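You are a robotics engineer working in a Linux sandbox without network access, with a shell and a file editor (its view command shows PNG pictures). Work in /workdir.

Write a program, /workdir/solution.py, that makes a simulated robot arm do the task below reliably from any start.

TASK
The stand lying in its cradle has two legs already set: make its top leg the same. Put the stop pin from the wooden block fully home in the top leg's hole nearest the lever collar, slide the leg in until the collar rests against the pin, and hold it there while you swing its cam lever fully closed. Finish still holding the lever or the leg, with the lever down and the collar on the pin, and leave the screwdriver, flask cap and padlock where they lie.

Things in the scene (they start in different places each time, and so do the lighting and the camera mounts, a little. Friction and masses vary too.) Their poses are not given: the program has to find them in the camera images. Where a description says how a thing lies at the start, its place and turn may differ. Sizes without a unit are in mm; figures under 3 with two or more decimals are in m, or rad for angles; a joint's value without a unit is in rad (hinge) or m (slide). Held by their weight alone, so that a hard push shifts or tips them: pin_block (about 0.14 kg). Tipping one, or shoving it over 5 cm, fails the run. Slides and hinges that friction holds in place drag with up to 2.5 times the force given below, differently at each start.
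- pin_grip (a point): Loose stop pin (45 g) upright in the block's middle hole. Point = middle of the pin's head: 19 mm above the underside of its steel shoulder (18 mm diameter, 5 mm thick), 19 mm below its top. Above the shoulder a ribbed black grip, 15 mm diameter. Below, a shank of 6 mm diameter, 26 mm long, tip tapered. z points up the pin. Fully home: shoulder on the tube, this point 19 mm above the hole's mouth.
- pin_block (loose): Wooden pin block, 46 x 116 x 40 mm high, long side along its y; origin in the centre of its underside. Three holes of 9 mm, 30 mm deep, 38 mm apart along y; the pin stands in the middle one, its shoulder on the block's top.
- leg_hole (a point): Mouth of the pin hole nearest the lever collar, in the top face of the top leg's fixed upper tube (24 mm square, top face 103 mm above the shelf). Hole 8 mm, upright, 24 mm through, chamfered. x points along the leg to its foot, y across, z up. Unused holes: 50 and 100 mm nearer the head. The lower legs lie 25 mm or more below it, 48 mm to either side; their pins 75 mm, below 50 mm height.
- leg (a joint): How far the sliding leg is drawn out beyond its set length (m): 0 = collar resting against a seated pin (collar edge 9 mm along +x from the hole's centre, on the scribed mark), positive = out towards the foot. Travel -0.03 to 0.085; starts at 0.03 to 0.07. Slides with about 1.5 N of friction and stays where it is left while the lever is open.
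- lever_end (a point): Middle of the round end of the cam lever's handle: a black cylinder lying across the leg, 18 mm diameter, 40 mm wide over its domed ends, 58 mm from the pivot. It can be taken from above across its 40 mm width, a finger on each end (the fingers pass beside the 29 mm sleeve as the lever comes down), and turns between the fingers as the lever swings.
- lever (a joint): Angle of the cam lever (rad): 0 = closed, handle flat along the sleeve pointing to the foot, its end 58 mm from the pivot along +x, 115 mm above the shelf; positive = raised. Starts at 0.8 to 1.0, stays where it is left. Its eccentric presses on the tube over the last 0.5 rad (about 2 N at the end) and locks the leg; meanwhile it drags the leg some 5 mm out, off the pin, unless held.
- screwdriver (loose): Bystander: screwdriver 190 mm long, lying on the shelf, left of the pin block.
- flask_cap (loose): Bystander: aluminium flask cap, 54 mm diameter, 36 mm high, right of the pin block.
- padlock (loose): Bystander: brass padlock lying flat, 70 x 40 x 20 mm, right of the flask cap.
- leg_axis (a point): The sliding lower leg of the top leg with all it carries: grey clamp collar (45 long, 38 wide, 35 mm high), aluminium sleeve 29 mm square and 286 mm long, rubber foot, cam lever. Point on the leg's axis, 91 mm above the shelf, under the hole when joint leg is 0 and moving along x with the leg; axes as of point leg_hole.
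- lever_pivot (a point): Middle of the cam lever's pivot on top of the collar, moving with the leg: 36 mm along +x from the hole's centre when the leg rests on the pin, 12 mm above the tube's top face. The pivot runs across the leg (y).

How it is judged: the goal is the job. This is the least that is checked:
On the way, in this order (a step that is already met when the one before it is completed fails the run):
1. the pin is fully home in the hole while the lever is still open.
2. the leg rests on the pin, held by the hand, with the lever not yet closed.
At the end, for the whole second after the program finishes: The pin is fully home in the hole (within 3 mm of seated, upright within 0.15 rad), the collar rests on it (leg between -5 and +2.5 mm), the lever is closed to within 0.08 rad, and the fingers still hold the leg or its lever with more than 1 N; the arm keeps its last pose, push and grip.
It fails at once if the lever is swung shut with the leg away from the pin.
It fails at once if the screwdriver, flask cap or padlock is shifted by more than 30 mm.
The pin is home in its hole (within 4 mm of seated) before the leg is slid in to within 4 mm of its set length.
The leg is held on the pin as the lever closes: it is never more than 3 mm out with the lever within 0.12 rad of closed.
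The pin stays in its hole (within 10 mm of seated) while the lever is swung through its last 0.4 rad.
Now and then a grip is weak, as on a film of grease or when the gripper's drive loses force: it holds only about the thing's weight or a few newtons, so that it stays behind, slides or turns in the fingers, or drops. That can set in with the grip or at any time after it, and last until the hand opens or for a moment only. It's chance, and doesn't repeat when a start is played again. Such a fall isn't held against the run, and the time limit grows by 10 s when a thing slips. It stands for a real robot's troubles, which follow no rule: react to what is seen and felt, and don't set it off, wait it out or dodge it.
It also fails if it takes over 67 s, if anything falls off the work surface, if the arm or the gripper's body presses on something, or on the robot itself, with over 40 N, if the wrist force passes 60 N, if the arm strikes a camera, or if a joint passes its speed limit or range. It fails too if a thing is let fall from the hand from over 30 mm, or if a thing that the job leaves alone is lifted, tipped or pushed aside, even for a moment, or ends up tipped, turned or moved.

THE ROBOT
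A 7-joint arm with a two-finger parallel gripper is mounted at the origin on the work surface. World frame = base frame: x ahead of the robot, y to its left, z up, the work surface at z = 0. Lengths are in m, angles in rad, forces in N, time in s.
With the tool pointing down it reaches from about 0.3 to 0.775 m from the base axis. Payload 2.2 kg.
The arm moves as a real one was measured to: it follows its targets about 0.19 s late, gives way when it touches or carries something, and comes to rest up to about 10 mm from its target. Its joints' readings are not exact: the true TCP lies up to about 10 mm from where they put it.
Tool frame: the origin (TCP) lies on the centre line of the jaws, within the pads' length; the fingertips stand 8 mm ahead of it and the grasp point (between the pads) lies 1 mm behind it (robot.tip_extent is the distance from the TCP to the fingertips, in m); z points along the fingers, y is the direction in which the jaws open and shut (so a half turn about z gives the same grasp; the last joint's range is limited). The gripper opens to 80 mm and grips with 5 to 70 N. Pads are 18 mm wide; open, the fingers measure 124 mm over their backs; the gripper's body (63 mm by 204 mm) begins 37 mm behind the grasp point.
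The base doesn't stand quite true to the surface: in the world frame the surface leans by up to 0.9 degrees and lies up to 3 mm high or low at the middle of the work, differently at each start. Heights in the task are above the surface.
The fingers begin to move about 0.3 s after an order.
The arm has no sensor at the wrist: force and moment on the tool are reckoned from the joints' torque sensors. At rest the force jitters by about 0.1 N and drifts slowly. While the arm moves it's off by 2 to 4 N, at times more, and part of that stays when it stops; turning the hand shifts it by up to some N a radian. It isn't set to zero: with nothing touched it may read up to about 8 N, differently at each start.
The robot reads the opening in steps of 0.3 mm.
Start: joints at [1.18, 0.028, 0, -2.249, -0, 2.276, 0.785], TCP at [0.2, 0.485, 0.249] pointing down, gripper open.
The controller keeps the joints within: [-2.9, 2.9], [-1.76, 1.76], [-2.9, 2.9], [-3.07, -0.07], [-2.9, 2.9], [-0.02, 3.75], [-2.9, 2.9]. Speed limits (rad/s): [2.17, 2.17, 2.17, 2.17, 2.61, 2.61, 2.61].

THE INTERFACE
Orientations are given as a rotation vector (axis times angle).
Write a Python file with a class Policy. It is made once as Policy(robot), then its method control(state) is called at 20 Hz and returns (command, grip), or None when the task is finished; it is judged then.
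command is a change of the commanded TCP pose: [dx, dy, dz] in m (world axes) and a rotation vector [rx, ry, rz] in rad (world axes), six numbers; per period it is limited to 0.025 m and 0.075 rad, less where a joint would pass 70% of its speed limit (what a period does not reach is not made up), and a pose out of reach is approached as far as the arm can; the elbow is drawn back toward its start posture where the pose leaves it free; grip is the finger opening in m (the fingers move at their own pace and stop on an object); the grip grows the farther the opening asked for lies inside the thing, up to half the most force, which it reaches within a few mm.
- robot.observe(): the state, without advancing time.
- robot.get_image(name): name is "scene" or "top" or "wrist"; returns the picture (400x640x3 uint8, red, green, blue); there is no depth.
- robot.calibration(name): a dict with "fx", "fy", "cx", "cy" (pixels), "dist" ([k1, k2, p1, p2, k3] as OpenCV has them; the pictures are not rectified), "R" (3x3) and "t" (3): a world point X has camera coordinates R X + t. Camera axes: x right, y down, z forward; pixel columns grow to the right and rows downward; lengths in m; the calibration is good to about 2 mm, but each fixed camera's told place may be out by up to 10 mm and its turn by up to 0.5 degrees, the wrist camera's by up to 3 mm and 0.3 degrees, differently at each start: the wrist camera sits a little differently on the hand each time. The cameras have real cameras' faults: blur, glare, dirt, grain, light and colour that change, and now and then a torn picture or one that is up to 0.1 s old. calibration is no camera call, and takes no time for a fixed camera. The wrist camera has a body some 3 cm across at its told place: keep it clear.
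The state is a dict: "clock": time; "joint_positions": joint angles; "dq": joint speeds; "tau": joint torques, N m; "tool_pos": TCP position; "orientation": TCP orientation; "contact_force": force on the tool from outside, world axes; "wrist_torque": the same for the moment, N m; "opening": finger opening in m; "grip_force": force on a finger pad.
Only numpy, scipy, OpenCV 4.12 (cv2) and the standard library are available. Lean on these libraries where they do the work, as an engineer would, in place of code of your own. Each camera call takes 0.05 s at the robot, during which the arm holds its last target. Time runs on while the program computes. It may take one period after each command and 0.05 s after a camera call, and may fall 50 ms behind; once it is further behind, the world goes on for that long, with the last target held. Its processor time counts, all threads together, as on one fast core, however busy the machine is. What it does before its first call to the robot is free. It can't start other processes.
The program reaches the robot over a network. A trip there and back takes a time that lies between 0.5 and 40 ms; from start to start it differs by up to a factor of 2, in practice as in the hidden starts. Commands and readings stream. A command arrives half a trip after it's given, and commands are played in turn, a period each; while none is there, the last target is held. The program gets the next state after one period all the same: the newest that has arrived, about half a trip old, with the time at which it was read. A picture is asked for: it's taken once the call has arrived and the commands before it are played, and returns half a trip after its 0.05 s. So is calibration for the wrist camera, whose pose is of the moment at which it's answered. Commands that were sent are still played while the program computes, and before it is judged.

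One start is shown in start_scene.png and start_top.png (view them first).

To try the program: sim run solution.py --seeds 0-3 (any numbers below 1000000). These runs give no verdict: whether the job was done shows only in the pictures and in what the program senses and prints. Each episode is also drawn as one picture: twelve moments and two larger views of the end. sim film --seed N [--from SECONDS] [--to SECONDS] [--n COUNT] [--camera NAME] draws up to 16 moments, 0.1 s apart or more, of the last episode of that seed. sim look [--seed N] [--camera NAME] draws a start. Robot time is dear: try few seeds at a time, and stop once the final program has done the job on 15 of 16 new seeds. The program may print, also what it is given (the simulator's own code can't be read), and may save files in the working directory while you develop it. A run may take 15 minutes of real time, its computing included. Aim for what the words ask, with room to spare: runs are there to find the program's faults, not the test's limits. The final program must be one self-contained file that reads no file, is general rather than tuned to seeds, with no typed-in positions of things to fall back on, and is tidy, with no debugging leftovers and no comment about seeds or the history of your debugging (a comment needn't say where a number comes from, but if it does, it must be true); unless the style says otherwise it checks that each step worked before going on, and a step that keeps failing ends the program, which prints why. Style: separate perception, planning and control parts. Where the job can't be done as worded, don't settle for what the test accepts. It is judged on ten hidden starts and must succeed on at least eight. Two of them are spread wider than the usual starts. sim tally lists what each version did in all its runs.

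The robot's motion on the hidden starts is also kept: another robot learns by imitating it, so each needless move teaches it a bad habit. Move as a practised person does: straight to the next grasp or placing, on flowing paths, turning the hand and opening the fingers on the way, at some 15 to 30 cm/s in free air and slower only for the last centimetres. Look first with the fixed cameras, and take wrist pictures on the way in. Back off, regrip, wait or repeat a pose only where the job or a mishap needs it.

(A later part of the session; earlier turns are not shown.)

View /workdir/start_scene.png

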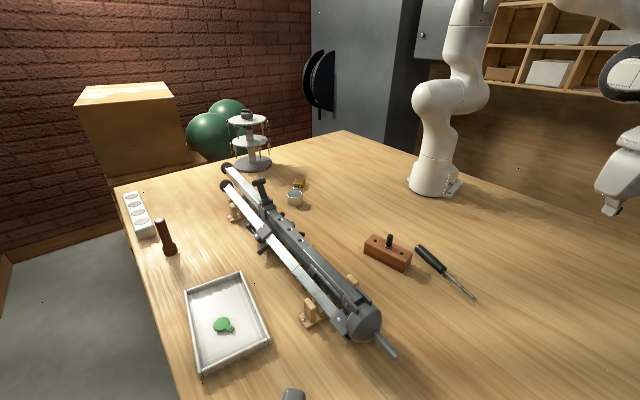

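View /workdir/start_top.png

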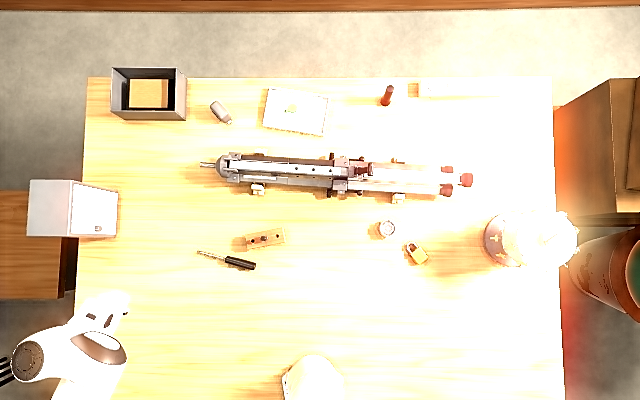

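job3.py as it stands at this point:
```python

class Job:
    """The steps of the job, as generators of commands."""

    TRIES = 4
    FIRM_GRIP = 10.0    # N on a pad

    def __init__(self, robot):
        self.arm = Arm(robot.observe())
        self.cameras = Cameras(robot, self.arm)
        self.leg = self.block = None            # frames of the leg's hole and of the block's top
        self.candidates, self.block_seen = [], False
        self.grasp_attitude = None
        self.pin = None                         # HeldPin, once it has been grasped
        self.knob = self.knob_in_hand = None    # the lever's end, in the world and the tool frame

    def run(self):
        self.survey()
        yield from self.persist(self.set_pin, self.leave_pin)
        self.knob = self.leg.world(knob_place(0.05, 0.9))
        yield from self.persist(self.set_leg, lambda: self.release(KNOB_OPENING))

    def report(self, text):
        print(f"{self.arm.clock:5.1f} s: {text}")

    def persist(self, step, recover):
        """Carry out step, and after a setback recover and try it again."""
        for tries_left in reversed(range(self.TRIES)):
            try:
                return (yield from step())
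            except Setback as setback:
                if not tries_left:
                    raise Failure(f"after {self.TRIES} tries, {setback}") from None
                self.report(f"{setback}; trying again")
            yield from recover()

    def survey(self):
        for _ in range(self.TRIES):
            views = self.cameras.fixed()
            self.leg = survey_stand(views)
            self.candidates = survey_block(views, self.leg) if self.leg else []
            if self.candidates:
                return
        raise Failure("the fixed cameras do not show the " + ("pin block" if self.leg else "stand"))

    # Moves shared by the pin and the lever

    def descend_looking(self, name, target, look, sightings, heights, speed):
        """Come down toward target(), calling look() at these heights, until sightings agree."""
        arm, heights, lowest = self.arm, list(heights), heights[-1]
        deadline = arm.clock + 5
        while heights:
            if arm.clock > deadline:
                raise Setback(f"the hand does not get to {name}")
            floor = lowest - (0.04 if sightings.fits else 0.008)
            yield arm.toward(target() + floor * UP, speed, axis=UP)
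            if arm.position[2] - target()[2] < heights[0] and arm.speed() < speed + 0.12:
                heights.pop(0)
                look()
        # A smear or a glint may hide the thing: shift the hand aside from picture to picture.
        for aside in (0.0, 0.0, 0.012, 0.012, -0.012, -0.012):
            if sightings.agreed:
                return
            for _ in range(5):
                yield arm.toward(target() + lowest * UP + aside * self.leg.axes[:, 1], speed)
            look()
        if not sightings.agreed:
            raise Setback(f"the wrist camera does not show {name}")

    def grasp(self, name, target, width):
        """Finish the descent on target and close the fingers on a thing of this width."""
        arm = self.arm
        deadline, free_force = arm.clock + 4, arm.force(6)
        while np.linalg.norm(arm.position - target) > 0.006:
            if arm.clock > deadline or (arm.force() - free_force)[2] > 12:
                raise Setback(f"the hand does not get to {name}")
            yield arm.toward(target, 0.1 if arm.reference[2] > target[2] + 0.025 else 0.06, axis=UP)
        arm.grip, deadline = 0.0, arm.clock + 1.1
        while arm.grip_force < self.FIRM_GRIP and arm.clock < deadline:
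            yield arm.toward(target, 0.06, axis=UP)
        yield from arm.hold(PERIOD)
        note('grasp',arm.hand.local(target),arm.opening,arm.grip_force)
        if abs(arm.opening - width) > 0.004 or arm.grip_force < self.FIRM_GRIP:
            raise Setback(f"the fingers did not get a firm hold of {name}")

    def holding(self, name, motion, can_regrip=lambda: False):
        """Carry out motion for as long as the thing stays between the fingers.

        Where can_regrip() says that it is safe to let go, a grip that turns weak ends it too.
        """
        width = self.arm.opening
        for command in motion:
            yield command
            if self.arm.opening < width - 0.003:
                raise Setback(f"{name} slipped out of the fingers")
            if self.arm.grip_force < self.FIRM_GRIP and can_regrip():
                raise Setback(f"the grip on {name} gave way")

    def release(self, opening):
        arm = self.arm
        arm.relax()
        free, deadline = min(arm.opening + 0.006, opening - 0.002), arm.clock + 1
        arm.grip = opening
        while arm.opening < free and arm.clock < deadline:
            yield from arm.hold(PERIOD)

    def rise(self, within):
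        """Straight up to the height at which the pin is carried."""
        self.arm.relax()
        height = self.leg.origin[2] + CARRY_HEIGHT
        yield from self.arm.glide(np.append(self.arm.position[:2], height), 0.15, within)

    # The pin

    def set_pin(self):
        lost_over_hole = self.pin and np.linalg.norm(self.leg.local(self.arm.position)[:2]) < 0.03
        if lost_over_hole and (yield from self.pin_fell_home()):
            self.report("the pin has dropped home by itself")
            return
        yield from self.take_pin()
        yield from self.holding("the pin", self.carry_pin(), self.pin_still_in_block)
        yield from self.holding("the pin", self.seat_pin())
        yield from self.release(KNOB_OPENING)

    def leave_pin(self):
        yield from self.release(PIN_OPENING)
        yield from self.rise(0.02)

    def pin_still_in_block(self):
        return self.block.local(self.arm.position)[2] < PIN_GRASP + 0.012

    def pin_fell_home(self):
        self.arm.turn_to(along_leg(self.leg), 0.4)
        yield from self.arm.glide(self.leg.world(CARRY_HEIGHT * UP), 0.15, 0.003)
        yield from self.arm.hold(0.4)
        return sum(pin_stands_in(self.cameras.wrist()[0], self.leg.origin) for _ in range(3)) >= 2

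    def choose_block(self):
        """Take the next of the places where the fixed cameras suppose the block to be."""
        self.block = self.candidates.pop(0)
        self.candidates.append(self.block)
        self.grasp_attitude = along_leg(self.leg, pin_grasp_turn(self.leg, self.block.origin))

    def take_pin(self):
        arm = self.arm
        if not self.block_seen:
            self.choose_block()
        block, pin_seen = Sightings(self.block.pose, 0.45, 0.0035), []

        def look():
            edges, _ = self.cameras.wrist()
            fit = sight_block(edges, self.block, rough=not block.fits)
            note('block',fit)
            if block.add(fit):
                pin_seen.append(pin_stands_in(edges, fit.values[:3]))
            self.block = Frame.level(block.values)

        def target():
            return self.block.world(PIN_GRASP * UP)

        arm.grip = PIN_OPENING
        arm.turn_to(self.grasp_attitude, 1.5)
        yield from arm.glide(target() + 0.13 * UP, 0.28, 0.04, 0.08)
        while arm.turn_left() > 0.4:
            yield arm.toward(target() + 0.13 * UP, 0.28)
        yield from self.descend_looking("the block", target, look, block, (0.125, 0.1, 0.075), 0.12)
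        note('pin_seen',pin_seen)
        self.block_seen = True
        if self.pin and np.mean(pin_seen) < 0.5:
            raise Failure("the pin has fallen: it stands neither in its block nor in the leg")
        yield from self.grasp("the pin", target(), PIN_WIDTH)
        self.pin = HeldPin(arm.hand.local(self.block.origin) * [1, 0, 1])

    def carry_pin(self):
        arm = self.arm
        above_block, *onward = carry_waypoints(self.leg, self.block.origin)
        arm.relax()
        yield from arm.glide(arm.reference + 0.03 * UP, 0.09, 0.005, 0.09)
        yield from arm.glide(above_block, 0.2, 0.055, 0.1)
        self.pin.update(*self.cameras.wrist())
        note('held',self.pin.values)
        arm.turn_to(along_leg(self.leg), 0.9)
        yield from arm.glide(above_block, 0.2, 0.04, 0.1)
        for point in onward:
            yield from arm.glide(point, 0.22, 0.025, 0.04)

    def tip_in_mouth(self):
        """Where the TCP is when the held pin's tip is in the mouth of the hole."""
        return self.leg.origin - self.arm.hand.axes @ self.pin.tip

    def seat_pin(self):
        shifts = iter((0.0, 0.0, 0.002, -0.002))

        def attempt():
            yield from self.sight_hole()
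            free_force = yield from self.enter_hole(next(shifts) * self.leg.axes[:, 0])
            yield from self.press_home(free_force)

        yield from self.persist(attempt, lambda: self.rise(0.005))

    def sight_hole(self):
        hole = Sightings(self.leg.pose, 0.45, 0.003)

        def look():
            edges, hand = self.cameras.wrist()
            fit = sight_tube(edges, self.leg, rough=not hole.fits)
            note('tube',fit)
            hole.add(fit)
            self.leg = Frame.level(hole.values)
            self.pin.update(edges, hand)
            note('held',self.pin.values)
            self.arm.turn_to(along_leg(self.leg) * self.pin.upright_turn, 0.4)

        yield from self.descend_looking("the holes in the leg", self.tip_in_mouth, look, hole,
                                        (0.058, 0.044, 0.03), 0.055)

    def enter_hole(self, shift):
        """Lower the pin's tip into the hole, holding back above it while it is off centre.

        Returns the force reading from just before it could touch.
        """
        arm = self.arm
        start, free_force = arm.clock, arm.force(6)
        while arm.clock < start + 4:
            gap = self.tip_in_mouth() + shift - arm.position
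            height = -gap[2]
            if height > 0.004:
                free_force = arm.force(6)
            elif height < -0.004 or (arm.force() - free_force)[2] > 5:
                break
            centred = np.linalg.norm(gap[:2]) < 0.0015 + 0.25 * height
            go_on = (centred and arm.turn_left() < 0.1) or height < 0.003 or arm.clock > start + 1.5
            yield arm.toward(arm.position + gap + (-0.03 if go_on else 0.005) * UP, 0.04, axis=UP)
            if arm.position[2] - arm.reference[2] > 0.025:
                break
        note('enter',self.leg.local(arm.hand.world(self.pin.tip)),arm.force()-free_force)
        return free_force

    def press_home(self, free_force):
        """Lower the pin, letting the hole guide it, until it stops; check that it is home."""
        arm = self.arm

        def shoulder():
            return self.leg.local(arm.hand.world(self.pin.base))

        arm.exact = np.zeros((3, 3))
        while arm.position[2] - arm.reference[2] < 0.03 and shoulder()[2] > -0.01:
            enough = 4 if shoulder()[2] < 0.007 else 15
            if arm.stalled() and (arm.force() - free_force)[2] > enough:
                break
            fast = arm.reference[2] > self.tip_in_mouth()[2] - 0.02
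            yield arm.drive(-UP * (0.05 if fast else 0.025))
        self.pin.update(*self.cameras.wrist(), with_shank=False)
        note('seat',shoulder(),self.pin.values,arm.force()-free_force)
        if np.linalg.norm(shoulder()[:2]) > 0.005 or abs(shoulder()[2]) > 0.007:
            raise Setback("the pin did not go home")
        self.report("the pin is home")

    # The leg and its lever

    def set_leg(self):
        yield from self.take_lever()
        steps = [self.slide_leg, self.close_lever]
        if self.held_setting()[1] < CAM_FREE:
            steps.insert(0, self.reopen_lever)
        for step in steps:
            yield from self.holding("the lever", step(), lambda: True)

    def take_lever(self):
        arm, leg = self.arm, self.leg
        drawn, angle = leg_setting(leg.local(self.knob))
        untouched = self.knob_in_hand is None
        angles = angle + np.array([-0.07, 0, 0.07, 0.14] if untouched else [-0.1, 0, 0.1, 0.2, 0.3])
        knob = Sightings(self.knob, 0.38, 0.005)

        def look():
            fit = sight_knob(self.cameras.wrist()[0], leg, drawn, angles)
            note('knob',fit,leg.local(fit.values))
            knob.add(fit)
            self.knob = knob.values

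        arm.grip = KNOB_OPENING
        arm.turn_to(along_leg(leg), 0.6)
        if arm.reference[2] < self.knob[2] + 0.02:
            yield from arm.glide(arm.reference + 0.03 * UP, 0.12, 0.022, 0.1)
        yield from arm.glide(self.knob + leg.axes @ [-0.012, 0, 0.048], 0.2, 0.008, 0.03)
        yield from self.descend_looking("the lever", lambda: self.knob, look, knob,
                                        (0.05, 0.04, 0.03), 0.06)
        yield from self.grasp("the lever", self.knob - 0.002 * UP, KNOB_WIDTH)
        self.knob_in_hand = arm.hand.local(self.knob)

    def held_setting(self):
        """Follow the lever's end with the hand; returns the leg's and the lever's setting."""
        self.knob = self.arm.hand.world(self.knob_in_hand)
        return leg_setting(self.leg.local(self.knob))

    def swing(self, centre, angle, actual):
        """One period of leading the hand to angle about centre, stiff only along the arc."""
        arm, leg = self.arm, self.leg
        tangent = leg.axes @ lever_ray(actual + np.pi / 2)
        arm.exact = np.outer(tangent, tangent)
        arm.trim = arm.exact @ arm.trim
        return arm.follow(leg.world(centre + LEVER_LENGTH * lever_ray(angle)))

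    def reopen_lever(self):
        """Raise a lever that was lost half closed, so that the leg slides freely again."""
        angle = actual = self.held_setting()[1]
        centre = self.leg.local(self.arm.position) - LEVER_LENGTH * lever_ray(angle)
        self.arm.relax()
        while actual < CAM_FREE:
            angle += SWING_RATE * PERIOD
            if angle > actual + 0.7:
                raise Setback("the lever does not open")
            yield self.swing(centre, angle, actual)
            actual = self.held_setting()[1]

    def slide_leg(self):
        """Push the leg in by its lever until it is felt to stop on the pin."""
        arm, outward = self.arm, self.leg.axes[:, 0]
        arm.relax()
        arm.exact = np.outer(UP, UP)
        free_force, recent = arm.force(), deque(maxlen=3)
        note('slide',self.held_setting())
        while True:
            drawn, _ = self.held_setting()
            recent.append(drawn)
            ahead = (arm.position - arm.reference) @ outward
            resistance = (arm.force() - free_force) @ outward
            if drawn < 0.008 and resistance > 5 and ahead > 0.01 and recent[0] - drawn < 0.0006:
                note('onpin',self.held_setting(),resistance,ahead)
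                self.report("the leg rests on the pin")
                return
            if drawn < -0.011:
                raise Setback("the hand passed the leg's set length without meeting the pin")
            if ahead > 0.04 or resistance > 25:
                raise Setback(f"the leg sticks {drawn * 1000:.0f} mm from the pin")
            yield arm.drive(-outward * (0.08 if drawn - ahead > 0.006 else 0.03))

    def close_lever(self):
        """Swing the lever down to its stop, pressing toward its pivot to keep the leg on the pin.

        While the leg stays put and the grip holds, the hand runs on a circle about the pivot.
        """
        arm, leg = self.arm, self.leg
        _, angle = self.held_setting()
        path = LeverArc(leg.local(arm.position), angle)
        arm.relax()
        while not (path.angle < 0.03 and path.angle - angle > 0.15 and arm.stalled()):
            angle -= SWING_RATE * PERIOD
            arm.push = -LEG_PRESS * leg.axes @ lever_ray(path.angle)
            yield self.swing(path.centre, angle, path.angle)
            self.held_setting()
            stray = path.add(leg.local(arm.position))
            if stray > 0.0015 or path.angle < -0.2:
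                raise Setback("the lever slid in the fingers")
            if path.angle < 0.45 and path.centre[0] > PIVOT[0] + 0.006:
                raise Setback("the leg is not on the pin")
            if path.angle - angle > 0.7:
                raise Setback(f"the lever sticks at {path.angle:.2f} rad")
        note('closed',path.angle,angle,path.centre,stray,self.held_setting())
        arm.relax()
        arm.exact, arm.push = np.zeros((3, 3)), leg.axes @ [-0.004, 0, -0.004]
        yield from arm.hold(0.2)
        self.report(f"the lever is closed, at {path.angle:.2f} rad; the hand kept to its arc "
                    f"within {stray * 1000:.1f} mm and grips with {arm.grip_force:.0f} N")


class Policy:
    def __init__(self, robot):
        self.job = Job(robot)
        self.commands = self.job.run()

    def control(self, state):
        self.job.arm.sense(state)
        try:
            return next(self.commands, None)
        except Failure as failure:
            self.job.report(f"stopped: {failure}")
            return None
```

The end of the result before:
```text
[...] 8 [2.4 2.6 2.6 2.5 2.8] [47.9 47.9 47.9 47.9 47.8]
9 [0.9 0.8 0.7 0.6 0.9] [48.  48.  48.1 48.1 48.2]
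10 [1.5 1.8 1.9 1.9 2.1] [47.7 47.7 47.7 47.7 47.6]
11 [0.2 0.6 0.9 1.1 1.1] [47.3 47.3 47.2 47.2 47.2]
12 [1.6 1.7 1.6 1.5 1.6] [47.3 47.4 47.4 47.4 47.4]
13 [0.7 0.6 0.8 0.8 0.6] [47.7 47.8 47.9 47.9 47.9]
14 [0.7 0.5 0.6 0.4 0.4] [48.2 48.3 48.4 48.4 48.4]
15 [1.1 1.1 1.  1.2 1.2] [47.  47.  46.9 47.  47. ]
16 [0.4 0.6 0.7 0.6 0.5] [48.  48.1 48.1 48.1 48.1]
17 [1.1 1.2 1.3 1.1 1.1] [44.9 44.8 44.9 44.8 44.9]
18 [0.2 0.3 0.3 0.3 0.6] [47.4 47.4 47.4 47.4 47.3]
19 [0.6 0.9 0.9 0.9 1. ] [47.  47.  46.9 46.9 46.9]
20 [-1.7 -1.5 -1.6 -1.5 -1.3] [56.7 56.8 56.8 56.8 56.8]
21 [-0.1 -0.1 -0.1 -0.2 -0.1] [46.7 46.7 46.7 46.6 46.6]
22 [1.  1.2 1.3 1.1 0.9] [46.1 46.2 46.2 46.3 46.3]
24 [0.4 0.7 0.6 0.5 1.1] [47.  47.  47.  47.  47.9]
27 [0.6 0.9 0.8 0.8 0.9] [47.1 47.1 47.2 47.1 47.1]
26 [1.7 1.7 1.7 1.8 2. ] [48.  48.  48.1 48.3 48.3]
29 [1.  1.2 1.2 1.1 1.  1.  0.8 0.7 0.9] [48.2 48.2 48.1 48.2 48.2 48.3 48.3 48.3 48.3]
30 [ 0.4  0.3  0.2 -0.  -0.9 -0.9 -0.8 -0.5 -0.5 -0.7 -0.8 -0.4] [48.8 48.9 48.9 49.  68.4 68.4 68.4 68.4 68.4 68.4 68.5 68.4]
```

```bash
cd /workdir; python3 - <<'E'
s=open('job3.py').read()
def sub(a,b):
    global s
    assert a in s,a
    s=s.replace(a,b)
sub('''        self.block_seen = True
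        if self.pin and np.mean(pin_seen) < 0.5:
            raise Failure("the pin has fallen: it stands neither in its block nor in the leg")
''','''        if self.block_seen and np.mean(pin_seen) < 0.5:
            raise Failure("the pin has fallen: it stands neither in its block nor in the leg")
        if not any(pin_seen):
            raise Setback("the wrist camera does not show the pin")
        self.block_seen = True
''')
sub('''        self.candidates, self.block_seen = [], False
        self.grasp_attitude = None
''','''        self.candidates = []                    # where the fixed cameras suppose the block to be
        self.block_seen = False                 # whether the wrist camera has confirmed it
        self.grasp_attitude = None              # of the hand at the block
''')
sub('"""Take the next of the places where the fixed cameras suppose the block to be."""','"""Go by the next of the candidates, and plan the grasp there."""')
open('job3.py','w').write(s)
E
cat head.py job3.py | grep -v '^ *note(' > solution.py; awk 'length>100{print FILENAME": "FNR}' solution.py; wc -l solution.py; sed -n '/^# Perception: exact/,/^class Job/p' solution.py
```

```text
solution.py: 737
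1217 solution.py
# Perception: exact places from the wrist camera, by fitting outlines to edges
#
# An outline is an array of rows [point, tangent, shade]. Shade is 1 where the picture is darker
# to the left of the tangent, as the camera sees it, and 0 where either side may be the darker.
# ----------------------------------------------------------------------------------------------

def stroke(start, end, count, shade=0):
    start, end = np.asarray(start, float), np.asarray(end, float)
    rows = np.empty((count, 7))
    rows[:, :3] = start + (np.arange(count)[:, None] + 0.5) / count * (end - start)
    rows[:, 3:6], rows[:, 6] = unit(end - start), shade
    return rows


def arc(centre, u, v, radius, span, count, shade=0):
    angles = span[0] + (np.arange(count)[:, None] + 0.5) / count * (span[1] - span[0])
    c, s = np.cos(angles), np.sin(angles)
    return np.hstack([centre + radius * (c * u + s * v), c * v - s * u, np.full((count, 1), shade)])


def flanks(start, end, radius, eye, count, shade=0):
    """The two sides of a cylinder as seen from eye."""
    side = radius * unit(cross(end - start, eye - start))
    return np.vstack([stroke(start + side, end + side, count, shade),
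                      stroke(end - side, start - side, count, shade)])


def placed(rows, frame):
    return np.hstack([frame.world(rows[:, :3]), rows[:, 3:6] @ frame.axes.T, rows[:, 6:]])


TUBE_FACE = np.vstack(
    [arc(-i * HOLE_PITCH * EX, EX, EY, 0.005, FULL_CIRCLE, 18, 1) for i in range(3)]
    + [stroke([-0.11, y, 0], [0.025, y, 0], 14) for y in (-0.012, 0.012)]
    + [stroke([0.0083, 0.011, 0], [0.0083, -0.011, 0], 14, 1),      # the scribed mark
       stroke([0.0097, -0.011, 0], [0.0097, 0.011, 0], 14, 1)])
BLOCK_FACE = np.vstack(
    [arc(i * BLOCK_PITCH * EX, EX, EY, 0.0047, FULL_CIRCLE, 18, 1) for i in (-1, 1)]
    + [stroke([-0.058, y, 0], [0.058, y, 0], 10) for y in (-0.023, 0.023)]
    + [stroke([x, -0.023, 0], [x, 0.023, 0], 5) for x in (-0.058, 0.058)])


def tube_outline(pose, eye):
    return placed(TUBE_FACE, Frame.level(pose))


def head_outline(base, eye):
    """The black grip of the upright pin, seen from above."""
    top = base + (PIN_HEAD - 0.0007) * UP
    side = unit(cross(UP, eye - base))
    return np.vstack([flanks(base + 0.007 * UP, top, 0.0073, eye, 8, 1),
                      arc(top, side, cross(UP, side), 0.0071, (0, np.pi), 10, 1)])


def block_outline(pose, eye):
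    return np.vstack([placed(BLOCK_FACE, Frame.level(pose)), head_outline(pose[:3], eye)])


def held_pin_outline(base, axis, eye, with_shank):
    """What shows of the pin between the fingers: the grip's dark ribs, the shoulder, the shank."""
    side = unit(cross(axis, eye - base))
    away = cross(axis, side)
    front = (1.22 * np.pi, 1.78 * np.pi)
    rows = []
    for height in (0.0043, 0.0123, 0.0203, 0.0283):
        rows.append(arc(base + (height - 0.0008) * axis, side, away, 0.0075, front, 6, 1))
        rows.append(arc(base + (height + 0.0008) * axis, -side, away, 0.0075, front, 6, 1))
    rows += [arc(base, side, away, 0.009, (np.pi, 1.38 * np.pi), 7),
             arc(base, side, away, 0.009, (1.62 * np.pi, 2 * np.pi), 7)]
    if with_shank:
        taper, tip = base - (PIN_SHANK - 0.004) * axis, base - PIN_SHANK * axis
        rows += [flanks(taper, base - 0.012 * axis, 0.003, eye, 8),
                 arc(tip, side, away, 0.002, (np.pi, 2 * np.pi), 6)]
    return np.vstack(rows)


def lever_outline(knob, angle, leg, eye):
    """The lever with its round end at knob, and the collar it stands on."""
    outward, across, up = leg.axes.T
    along = leg.axes @ lever_ray(angle)
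    pivot = knob - LEVER_LENGTH * along
    far = unit(cross(across, eye - knob))
    near_edge, far_edge = knob - 0.0086 * far, knob + 0.0086 * far
    rows = [stroke(far_edge - 0.014 * across, far_edge + 0.014 * across, 12, 1),
            stroke(near_edge + 0.0155 * across, near_edge + 0.0105 * across, 5, 1),
            stroke(near_edge - 0.0105 * across, near_edge - 0.0155 * across, 5, 1),
            arc(knob + 0.0105 * across, far, across, 0.0092, (0.5, np.pi - 0.5), 9, 1),
            arc(knob - 0.0105 * across, -far, -across, 0.0092, (0.5, np.pi - 0.5), 9, 1),
            flanks(pivot + 0.012 * along, knob - 0.012 * along, 0.0093, eye, 10, 1)]
    cam_edge = pivot - 0.0095 * unit(cross(across, eye - pivot))
    collar_top = pivot - 0.0267 * outward - 0.007 * up
    collar_foot = pivot - 0.027 * outward - PIVOT[2] * up
    collar_back = pivot + 0.0178 * outward - 0.007 * up
    rows += [stroke(cam_edge + 0.008 * across, cam_edge - 0.008 * across, 10, 1),
             stroke(collar_top - 0.017 * across, collar_top + 0.017 * across, 10),
             stroke(collar_foot + 0.01 * across, collar_foot - 0.01 * across, 8, 1),
             stroke(collar_back + 0.011 * across, collar_back + 0.017 * across, 4),
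             stroke(collar_back - 0.011 * across, collar_back - 0.017 * across, 3)]
    return np.vstack(rows)


Fit = namedtuple("Fit", "values support")   # support: the share of the outline lying on edges


class Edges:
    """The edges in a view, to which outlines are fitted."""

    def __init__(self, view):
        self.view = view
        grey = cv2.transform(view.image, np.array([[0.5, 0.5, 0.0]])).astype(np.float32)
        grey = np.log(grey + 12 + 0.3 * grey.mean())
        self.grey = blurred(grey, 0.9)
        half = blurred(cv2.resize(grey, None, fx=0.5, fy=0.5, interpolation=cv2.INTER_AREA), 1)
        dx, dy = cv2.Sobel(half, -1, 1, 0, scale=1 / 8), cv2.Sobel(half, -1, 0, 1, scale=1 / 8)
        steepness = np.sqrt(dx * dx + dy * dy + 0.03 ** 2)
        self.slope = cv2.merge([dx / steepness, dy / steepness])

    def fit(self, outline, guess, spread, search, tries=(0.0,)):
        """Fit outline(values, eye), searching (columns, rows) pixels about guess + each of tries.

        spread says how far each value may be from the best of these starts.
        """
        eye = self.view.eye
        guess, spread = np.asarray(guess, float), np.asarray(spread, float)
        starts = [guess + offset for offset in tries]
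        matches = [self._slide(outline(start, eye), search) for start in starts]
        best = np.argmax([score for score, _ in matches])
        values, shift = starts[best], matches[best][1]
        guess = values
        for reach in (None, 5, 3, 2):
            rows = outline(values, eye)
            pixels, normals = self._trace(rows)
            if reach in (None, 5):
                nudged = [outline(values + step, eye)[:, :3] for step in np.diag(spread / 100)]
                jacobian = 100 * ((self.view.project(nudged) - pixels) * normals).sum(axis=2).T
            seen = ((pixels > 3) & (pixels < np.array(self.grey.shape[::-1]) - 4)).all(axis=1)
            if reach:
                offsets, weights = self._nearest(pixels, normals, rows[:, 6], reach)
            else:
                offsets, weights = normals @ shift, np.ones(len(rows))
            step = self._solve(jacobian, offsets, weights * seen, (guess - values) / spread,
                               (reach or max(search)) / 3)
            values = values + step * spread
        on_edge = weights * seen * (np.abs(offsets - jacobian @ step) < 1.2)
        return Fit(values, on_edge.sum() / max(seen.sum(), 0.7 * len(seen)))

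    def shade(self, rows):
        """The mean brightness along an outline, on a log scale."""
        pixels = self.view.project(rows[None, :, :3]).astype(np.float32)
        return cv2.remap(self.grey, pixels, None, cv2.INTER_LINEAR,
                         borderMode=cv2.BORDER_REPLICATE).mean()

    @staticmethod
    def _solve(jacobian, offsets, weights, prior, scale):
        """Linear least squares with Cauchy weights and a unit Gaussian prior."""
        step = np.zeros(len(prior))
        for _ in range(4):
            weighted = jacobian.T * 0.3 * weights / (1 + ((offsets - jacobian @ step) / scale) ** 2)
            step = np.linalg.solve(weighted @ jacobian + np.eye(len(prior)),
                                   weighted @ offsets + prior)
        return step

    def _trace(self, rows):
        """The outline's pixels, and its normals there, pointing to the brighter side."""
        pixels, ahead = self.view.project([rows[:, :3], rows[:, :3] + 1e-4 * rows[:, 3:6]])
        along = unit(ahead - pixels)
        return pixels, np.column_stack([-along[:, 1], along[:, 0]])

    def _slide(self, rows, search):
        """The score and the pixel shift with which the outline best matches the edges."""
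        pixels, normals = self._trace(rows)
        steps = [np.arange(-(n // 2), n // 2 + 1, dtype=np.float32) for n in search]
        shifts = np.stack(np.meshgrid(*steps), axis=-1).reshape(-1, 1, 2)
        places = ((pixels - 0.5) / 2).astype(np.float32) + shifts
        slopes = cv2.remap(self.slope, places, None, cv2.INTER_NEAREST)
        normals = normals.astype(np.float32)
        rise = slopes[..., 0] * normals[:, 0] + slopes[..., 1] * normals[:, 1]
        shade = rows[:, 6].astype(np.float32)
        scores = (rise * shade + np.abs(rise) * (1 - shade) / 2).mean(axis=1)
        return scores.max(), 2 * shifts[scores.argmax(), 0]

    def _nearest(self, pixels, normals, shade, reach):
        """Distance along each normal to the best edge within reach, and its clearness (0 to 1)."""
        steps = np.arange(-reach - 1, reach + 1.01, 0.5)
        places = (pixels[:, None] + steps[:, None] * normals[:, None]).astype(np.float32)
        profiles = cv2.remap(self.grey, places, None, cv2.INTER_LINEAR,
                             borderMode=cv2.BORDER_REPLICATE)
        rise = profiles[:, 2:] - profiles[:, :-2]
        rise = np.where(shade[:, None] > 0, rise, np.abs(rise))
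        before, here, after, steps = rise[:, :-2], rise[:, 1:-1], rise[:, 2:], steps[2:-2]
        peaks = here * (here >= before) * (here > after)
        best = np.arange(len(rise)), (peaks * np.exp(-(steps / reach) ** 2)).argmax(axis=1)
        bend = np.minimum(before - 2 * here + after, -1e-6)[best]
        between = np.clip(0.25 * (before - after)[best] / bend, -0.25, 0.25)
        return steps[best[1]] + between, np.clip(peaks[best] / 0.03, 0, 1)


def sight_level(edges, outline, frame, turn, rough):
    """Fit a level thing near frame; rough says that only the fixed cameras have seen it."""
    spread = [0.02, 0.02, 0.01, 1.5 * turn]
    if not rough:
        return edges.fit(outline, frame.pose, spread, (24, 24))
    tries = [np.array([0, 0, z, a]) for z in (-0.003, 0.009) for a in (-turn, 0, turn)]
    return edges.fit(outline, frame.pose, spread, (48, 48), tries)


def sight_block(edges, block, rough):
    return sight_level(edges, block_outline, block, 0.1, rough)


def sight_tube(edges, leg, rough):
    """Fit the leg's frame, making sure at first that it is not a hole too far either way."""
    fit = sight_level(edges, tube_outline, leg, 0.03, rough)
    if rough:
        found = Frame.level(fit.values)
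        for shift in (-HOLE_PITCH, HOLE_PITCH):
            other = sight_level(edges, tube_outline, Frame(found.world(shift * EX), found.axes),
                                0.03, False)
            if other.support > fit.support + 0.08:
                fit = other
    return fit


def pin_stands_in(edges, mouth):
    """Whether this hole looks more like holding the pin than like being empty."""
    def rim_outline(centre, eye):
        return arc(centre, EX, EY, 0.0049, FULL_CIRCLE, 18, 1)

    head, rim = (edges.fit(outline, mouth, [0.002, 0.002, 0.001], (6, 6)).support
                 for outline in (head_outline, rim_outline))
    return head > rim - 0.2


def sight_knob(edges, leg, drawn, angles):
    """Find the lever's end, given about how far the leg is drawn out and the likely angles."""
    def knob(values):
        return leg.world(knob_place(values[0], values[3]) + [0, values[1], values[2]])

    def outline(values, eye):
        return lever_outline(knob(values), values[3], leg, eye)

    fits = [edges.fit(outline, [drawn, 0.0, 0.0, angle], [0.02, 0.005, 0.0015, 0.05], (20, 80))
            for angle in angles]
    best = max(fits, key=lambda fit: fit.support)
    return Fit(knob(best.values), best.support)


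def shoulder_contrast(edges, base, axis):
    """High where a pin placed so has a bright shoulder with an evenly dark grip above it."""
    side = unit(cross(axis, edges.view.eye - base))

    def band(height, radius):
        return edges.shade(np.vstack([
            arc(base + (height + step) * axis, side, cross(axis, side), radius,
                (1.3 * np.pi, 1.7 * np.pi), 5) for step in (-0.0009, 0.0009)]))

    shoulder, lower, upper = band(0.0018, 0.009), band(0.0085, 0.0075), band(0.0165, 0.0075)
    return np.clip(shoulder - lower, 0, 0.4) - max(lower - upper, 0)


class Sightings:
    """The fits of one thing in several pictures, of which some may be stale, torn or wrong."""

    def __init__(self, guess, least_support, tolerance):
        self.values = np.array(guess, float)
        self.least_support, self.tolerance = least_support, tolerance
        self.fits, self.agreed = [], False

    def add(self, fit):
        """Take in a fit if it is good enough, and say whether it was."""
        if fit.support < self.least_support:
            return False
        self.fits.append(fit.values)
        fits = np.array(self.fits[::-1])
        near = np.linalg.norm(fits[:, None, :3] - fits[:, :3], axis=2) < self.tolerance
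        group = fits[near[near.sum(axis=1).argmax()]]
        self.values = np.average(group, axis=0, weights=0.6 ** np.arange(len(group)))
        self.agreed = len(group) > 1
        return True


class HeldPin:
    """How the pin sits in the hand.

    Its values, in the tool frame: x and y of its axis at the pads, the length from there to
    the underside of its shoulder, and its lean between the pads.
    """

    RIB_PITCH = 0.008
    SLIPS = [np.array([0, 0, slide, lean]) for slide in (-0.002, 0.002)
             for lean in (-0.3, -0.15, 0, 0.15, 0.3)]

    def __init__(self, base):
        self.values = np.append(base, 0.0)
        self.seen = False

    @staticmethod
    def base_and_axis(values):
        axis = np.array([np.sin(values[3]), 0.0, -np.cos(values[3])])
        return np.array([values[0], values[1], 0.0]) - values[2] * axis, axis

    @property
    def base(self):
        return self.base_and_axis(self.values)[0]

    @property
    def tip(self):
        base, axis = self.base_and_axis(self.values)
        return base - PIN_SHANK * axis

    @property
    def upright_turn(self):
        """The turn of the hand, about its own axes, that takes out a marked lean."""
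        lean = self.values[3]
        return Rotation.from_rotvec(EY * (lean if abs(lean) > 0.04 else 0.0))

    def update(self, edges, hand, with_shank=True):
        """Correct the values from a wrist picture."""
        def outline(values, eye):
            base, axis = self.base_and_axis(values)
            return held_pin_outline(hand.world(base), hand.axes @ axis, eye, with_shank)

        def merit(fit):
            base, axis = self.base_and_axis(fit.values)
            return fit.support + shoulder_contrast(edges, hand.world(base), hand.axes @ axis)

        if self.seen:
            fit = edges.fit(outline, self.values, [0.0007, 0.0007, 0.001, 0.02], (4, 4))
        else:
            fit = edges.fit(outline, self.values, [0.002, 0.003, 0.0007, 0.02], (16, 8))
        share = 0.5 if self.seen else 1.0
        if merit(fit) < 0.85:
            # It may have slipped. The ribs repeat, so each pitch gets a fit of its own.
            lengths = np.arange(0.012 + (self.values[2] - 0.012) % self.RIB_PITCH, 0.047,
                                self.RIB_PITCH)
            slipped = max((edges.fit(outline, [*self.values[:2], length, self.values[3]],
                                     [0.001, 0.002, 0.003, 0.1], (4 if self.seen else 14, 6),
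                                     self.SLIPS) for length in lengths), key=merit)
            if merit(slipped) > max(merit(fit) + 0.12, 0.65):
                fit, share = slipped, 1.0
        if fit.support > 0.35:
            self.values = self.values + share * (fit.values - self.values)
            self.seen = True


class LeverArc:
    """The circle on which the hand runs while it swings the lever, in the leg's frame."""

    def __init__(self, start, angle):
        self.first_guess = self.centre = start - LEVER_LENGTH * lever_ray(angle)
        self.path = [start]

    def add(self, point):
        """Take in a new place of the hand; returns how far the path strays from a circle."""
        self.path.append(point)
        path = np.array(self.path)[:, ::2]

        def misfit(centre):
            off_circle = np.linalg.norm(path - centre, axis=1) - LEVER_LENGTH
            return np.append(off_circle, 0.1 * (centre - self.first_guess[::2]))

        found = least_squares(misfit, self.centre[::2], method="lm")
        self.centre = np.insert(found.x, 1, point[1])
        return np.abs(found.fun[:-2]).max()

    @property
    def angle(self):
        x, _, z = self.path[-1] - self.centre
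        return np.arctan2(z, x)


# ----------------------------------------------------------------------------------------------
# Planning
# ----------------------------------------------------------------------------------------------

PIN_GRASP = 0.022           # height of the TCP over the underside of the pin's shoulder
CARRY_HEIGHT = 0.105        # of the TCP over the tube's top face
MOST_HAND_YAW = 3.45        # from the outward direction; keeps the last joint within its range
PIN_OPENING = 0.042
KNOB_OPENING = 0.062
LEG_PRESS = 0.014           # the arm gives about 1 N per mm: holds the leg on the pin
SWING_RATE = 0.75
CAM_FREE = 0.55             # lever angle above which the cam does not touch the tube


def pointing_down(yaw):
    return Rotation.from_matrix(rot_z(yaw) @ np.diag([1.0, -1.0, -1.0]))


def along_leg(leg, turn=0.0):
    """The hand pointing down with its jaws across the leg and its camera toward the head."""
    return pointing_down(leg.yaw + np.pi + turn)


def pin_grasp_turn(leg, pin):
    """The least turn from along_leg at which the gripper's body and camera clear the top leg."""
    corners = np.array([[x, y, 0] for x in (-0.032, 0.032) for y in (-0.102, 0.102)]
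                       + [[0.09, y, 0] for y in (0.0, -0.04)])
    turns = np.radians(sorted(range(-90, 91, 5), key=lambda d: abs(d + 1)))
    turns = turns[leg.yaw + np.pi + turns - np.arctan2(pin[1], pin[0]) < MOST_HAND_YAW]
    reach = np.array([(corners @ rot_z(np.pi + turn).T)[:, 1].max() for turn in turns])
    clearance = -leg.local(pin)[1] - 0.02 - reach
    return turns[np.argmax(clearance >= min(0.016, clearance.max()))]


def carry_waypoints(leg, pin):
    """From above the block to above the hole, passing beside the raised lever."""
    start = leg.local(pin) * [1, 1, 0] + CARRY_HEIGHT * UP
    points = [start, CARRY_HEIGHT * UP]
    if start[0] > 0.09 and abs(start[1]) * 0.07 / start[0] < 0.06:
        points.insert(1, [0.07, -0.07, CARRY_HEIGHT])
    return leg.world(np.array(points))


def lever_ray(angle):
    """Along the lever's handle, in the leg's frame."""
    return np.array([np.cos(angle), 0.0, np.sin(angle)])


def knob_place(drawn, angle):
    """The lever's end in the leg's frame, with the leg drawn out so far."""
    return PIVOT + drawn * EX + LEVER_LENGTH * lever_ray(angle)


def leg_setting(knob):
    """How far the leg is drawn out and the lever raised: the inverse of knob_place."""
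    angle = np.arcsin(np.clip((knob[2] - PIVOT[2]) / LEVER_LENGTH, -1, 0.97))
    return knob[0] - knob_place(0.0, angle)[0], angle


# ----------------------------------------------------------------------------------------------
# Control
# ----------------------------------------------------------------------------------------------

class Arm:
    """Leads a smooth reference pose and makes the hand follow it in spite of joint friction.

    Its motions are generators that yield one (command, grip) per period.
    """

    ACCELERATION = 0.7
    TURN_RATE = 1.0
    LAGS = np.linspace(0.11, 0.38, 6)   # the hand follows the mean of the targets so long ago
    MOST_TRIM = 0.014
    # The following act on outward, sideways and upward parts, as seen from the base. The target
    # leads the reference for the direction of travel (dry friction), for the velocity (the arm
    # is slower to reach out) and for the acceleration (it tends to overshoot).
    FRICTION = np.array([[0.004, 0, -0.005], [0, 0.001, 0], [-0.001, 0, 0.0055]])
    DRAG = np.array([[0.06, 0, 0], [0, 0, 0], [-0.04, 0, 0]])
    INERTIA = np.array([0.004, 0.009, 0.008])
    GAIN, INTEGRAL_GAIN = np.array([0.6, 0.0, 0.4]), np.array([3.5, 2.0, 2.5])

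    def __init__(self, state):
        self.states = deque(maxlen=40)
        self.sense(state)
        self.attitude = self.goal_attitude = Rotation.from_rotvec(state["orientation"])
        self.turn_rate, self.spin = self.TURN_RATE, np.zeros(3)
        self.sent = self.position.copy()
        self.grip = state["opening"]
        self.relax()

    def relax(self):
        """Take the hand's present place as the reference, at rest and with no push."""
        self.reference = self.position.copy()
        self.velocity, self.acceleration = np.zeros((2, 3))
        self.trail = deque([(self.clock, *self.reference)], maxlen=20)
        self.heading = np.zeros(3)      # direction of the latest travel
        self.trim = np.zeros(3)         # what the hand is found to miss its targets by
        self.push = np.zeros(3)         # offset of the target that presses the hand on something
        self.exact = np.eye(3)          # projects on the directions in which misses are made up

    def sense(self, state):
        self.states.append(state)
        self.clock, self.opening = state["clock"], state["opening"]
        self.grip_force = state["grip_force"]
        self.position = np.array(state["tool_pos"])
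        self.hand = Frame(self.position, Rotation.from_rotvec(state["orientation"]).as_matrix())

    def hand_at(self, clock):
        """The tool frame a moment ago."""
        clocks = [state["clock"] for state in self.states]
        late = int(np.clip(np.searchsorted(clocks, clock), 1, len(clocks) - 1))
        pair = self.states[late - 1], self.states[late]
        share = np.clip((clock - clocks[late - 1]) / max(clocks[late] - clocks[late - 1], 1e-6), 0, 1)
        turn = Rotation.from_rotvec([state["orientation"] for state in pair])
        return Frame((1 - share) * pair[0]["tool_pos"] + share * pair[1]["tool_pos"],
                     turn.mean([1 - share, share]).as_matrix())

    def force(self, periods=3):
        return np.mean([state["contact_force"] for state in list(self.states)[-periods:]], axis=0)

    def speed(self):
        earlier = self.states[-min(3, len(self.states))]
        distance = np.linalg.norm(self.position - earlier["tool_pos"])
        return distance / max(self.clock - earlier["clock"], PERIOD)

    def stalled(self):
        return self.speed() < 0.004

    def turn_left(self):
        return (self.goal_attitude * self.attitude.inv()).magnitude()

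    def turn_to(self, attitude, duration):
        """Have the hand turn to attitude in about so long, along with the following motions."""
        self.goal_attitude = attitude
        self.turn_rate = np.clip(self.turn_left() / duration, 0.1, self.TURN_RATE)

    def drive(self, velocity):
        """One period of bringing the reference up to velocity."""
        since = self.clock - self.trail[-1][0]
        span = PERIOD if since < 0.07 else min(since, 0.11)     # make up for a picture's pause
        change = limited(velocity - self.velocity, self.ACCELERATION * span)
        self.velocity = self.velocity + change
        self.acceleration = (self.acceleration + change / span) / 2
        self.reference = self.reference + self.velocity * span
        return self._command()

    def follow(self, point):
        """One period with the reference put at point, a short step away."""
        self.velocity, self.reference = (point - self.reference) / PERIOD, point
        self.acceleration = np.zeros(3)
        return self._command()

    def toward(self, target, speed, end_speed=0.0, axis=None):
        """One period toward target; given an axis, the error across it is taken out first."""
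        gap = target - self.reference
        aside = np.zeros(3) if axis is None else gap - axis * (gap @ axis)
        return self.drive(self._approach(gap - aside, speed, end_speed)
                          + self._approach(aside, 0.2, 0.0))

    def glide(self, target, speed, within=0.001, end_speed=0.0):
        """Head for target, and keep moving once it is within so far."""
        while np.linalg.norm(target - self.reference) > within:
            yield self.toward(target, speed, end_speed)

    def hold(self, duration):
        for _ in range(round(duration / PERIOD)):
            yield self.drive(np.zeros(3))

    def _approach(self, gap, speed, end_speed):
        distance = np.linalg.norm(gap)
        braking = end_speed + min(np.sqrt(1.2 * self.ACCELERATION * distance), 6 * distance)
        return unit(gap) * min(speed, braking)

    def _command(self):
        base = rot_z(np.arctan2(self.position[1], self.position[0]))
        trail = np.array(self.trail)
        due = [np.interp(self.clock - self.LAGS, trail[:, 0], part).mean() for part in trail.T[1:]]
        self.trail.append((self.clock, *self.reference))
        error = limited(due - self.position, 0.008) @ self.exact @ base
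        error /= 1 + (self.speed() / 0.15) ** 2
        self.trim = limited(self.trim + PERIOD * self.exact @ base @ (self.INTEGRAL_GAIN * error),
                            self.MOST_TRIM)
        share = min(np.linalg.norm(self.velocity) / 0.04, 0.6)
        self.heading = self.heading + share * (unit(self.velocity) - self.heading)
        lead = (self.FRICTION @ (self.heading @ base) * (0.5 + share / 1.2)
                + self.DRAG @ (self.velocity @ base)
                + self.INERTIA * (self.acceleration @ base) + self.GAIN * error)
        target = self.reference + base @ lead + self.trim + self.push
        step = limited(target - self.sent, 0.02)
        self.sent = self.sent + step
        to_turn = (self.goal_attitude * self.attitude.inv()).as_rotvec()
        self.spin += limited(limited(5 * to_turn, self.turn_rate) - self.spin, 3 * PERIOD)
        self.attitude = Rotation.from_rotvec(self.spin * PERIOD) * self.attitude
        return np.concatenate([step, self.spin * PERIOD]), self.grip


class Cameras:
    """Takes pictures; a wrist picture is given the pose the hand had when it was taken."""

    PICTURE_AGE = 0.05

    def __init__(self, robot, arm):
        self.robot, self.arm = robot, arm
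        self.lens = robot.calibration("wrist")
        self.mount_R = np.array(self.lens["R"]) @ arm.hand.axes
        self.mount_t = np.array(self.lens["R"]) @ arm.hand.origin + self.lens["t"]

    def fixed(self):
        return [View(self.robot.get_image(name), self.robot.calibration(name))
                for name in ("top", "scene")]

    def wrist(self):
        """The edges in a new wrist picture, and the tool frame at that moment."""
        image = self.robot.get_image("wrist")
        self.arm.sense(self.robot.observe())
        hand = self.arm.hand_at(self.arm.clock - self.PICTURE_AGE)
        R = self.mount_R @ hand.axes.T
        return Edges(View(image, dict(self.lens, R=R, t=self.mount_t - R @ hand.origin))), hand


# ----------------------------------------------------------------------------------------------
# The job
# ----------------------------------------------------------------------------------------------

class Job:
```

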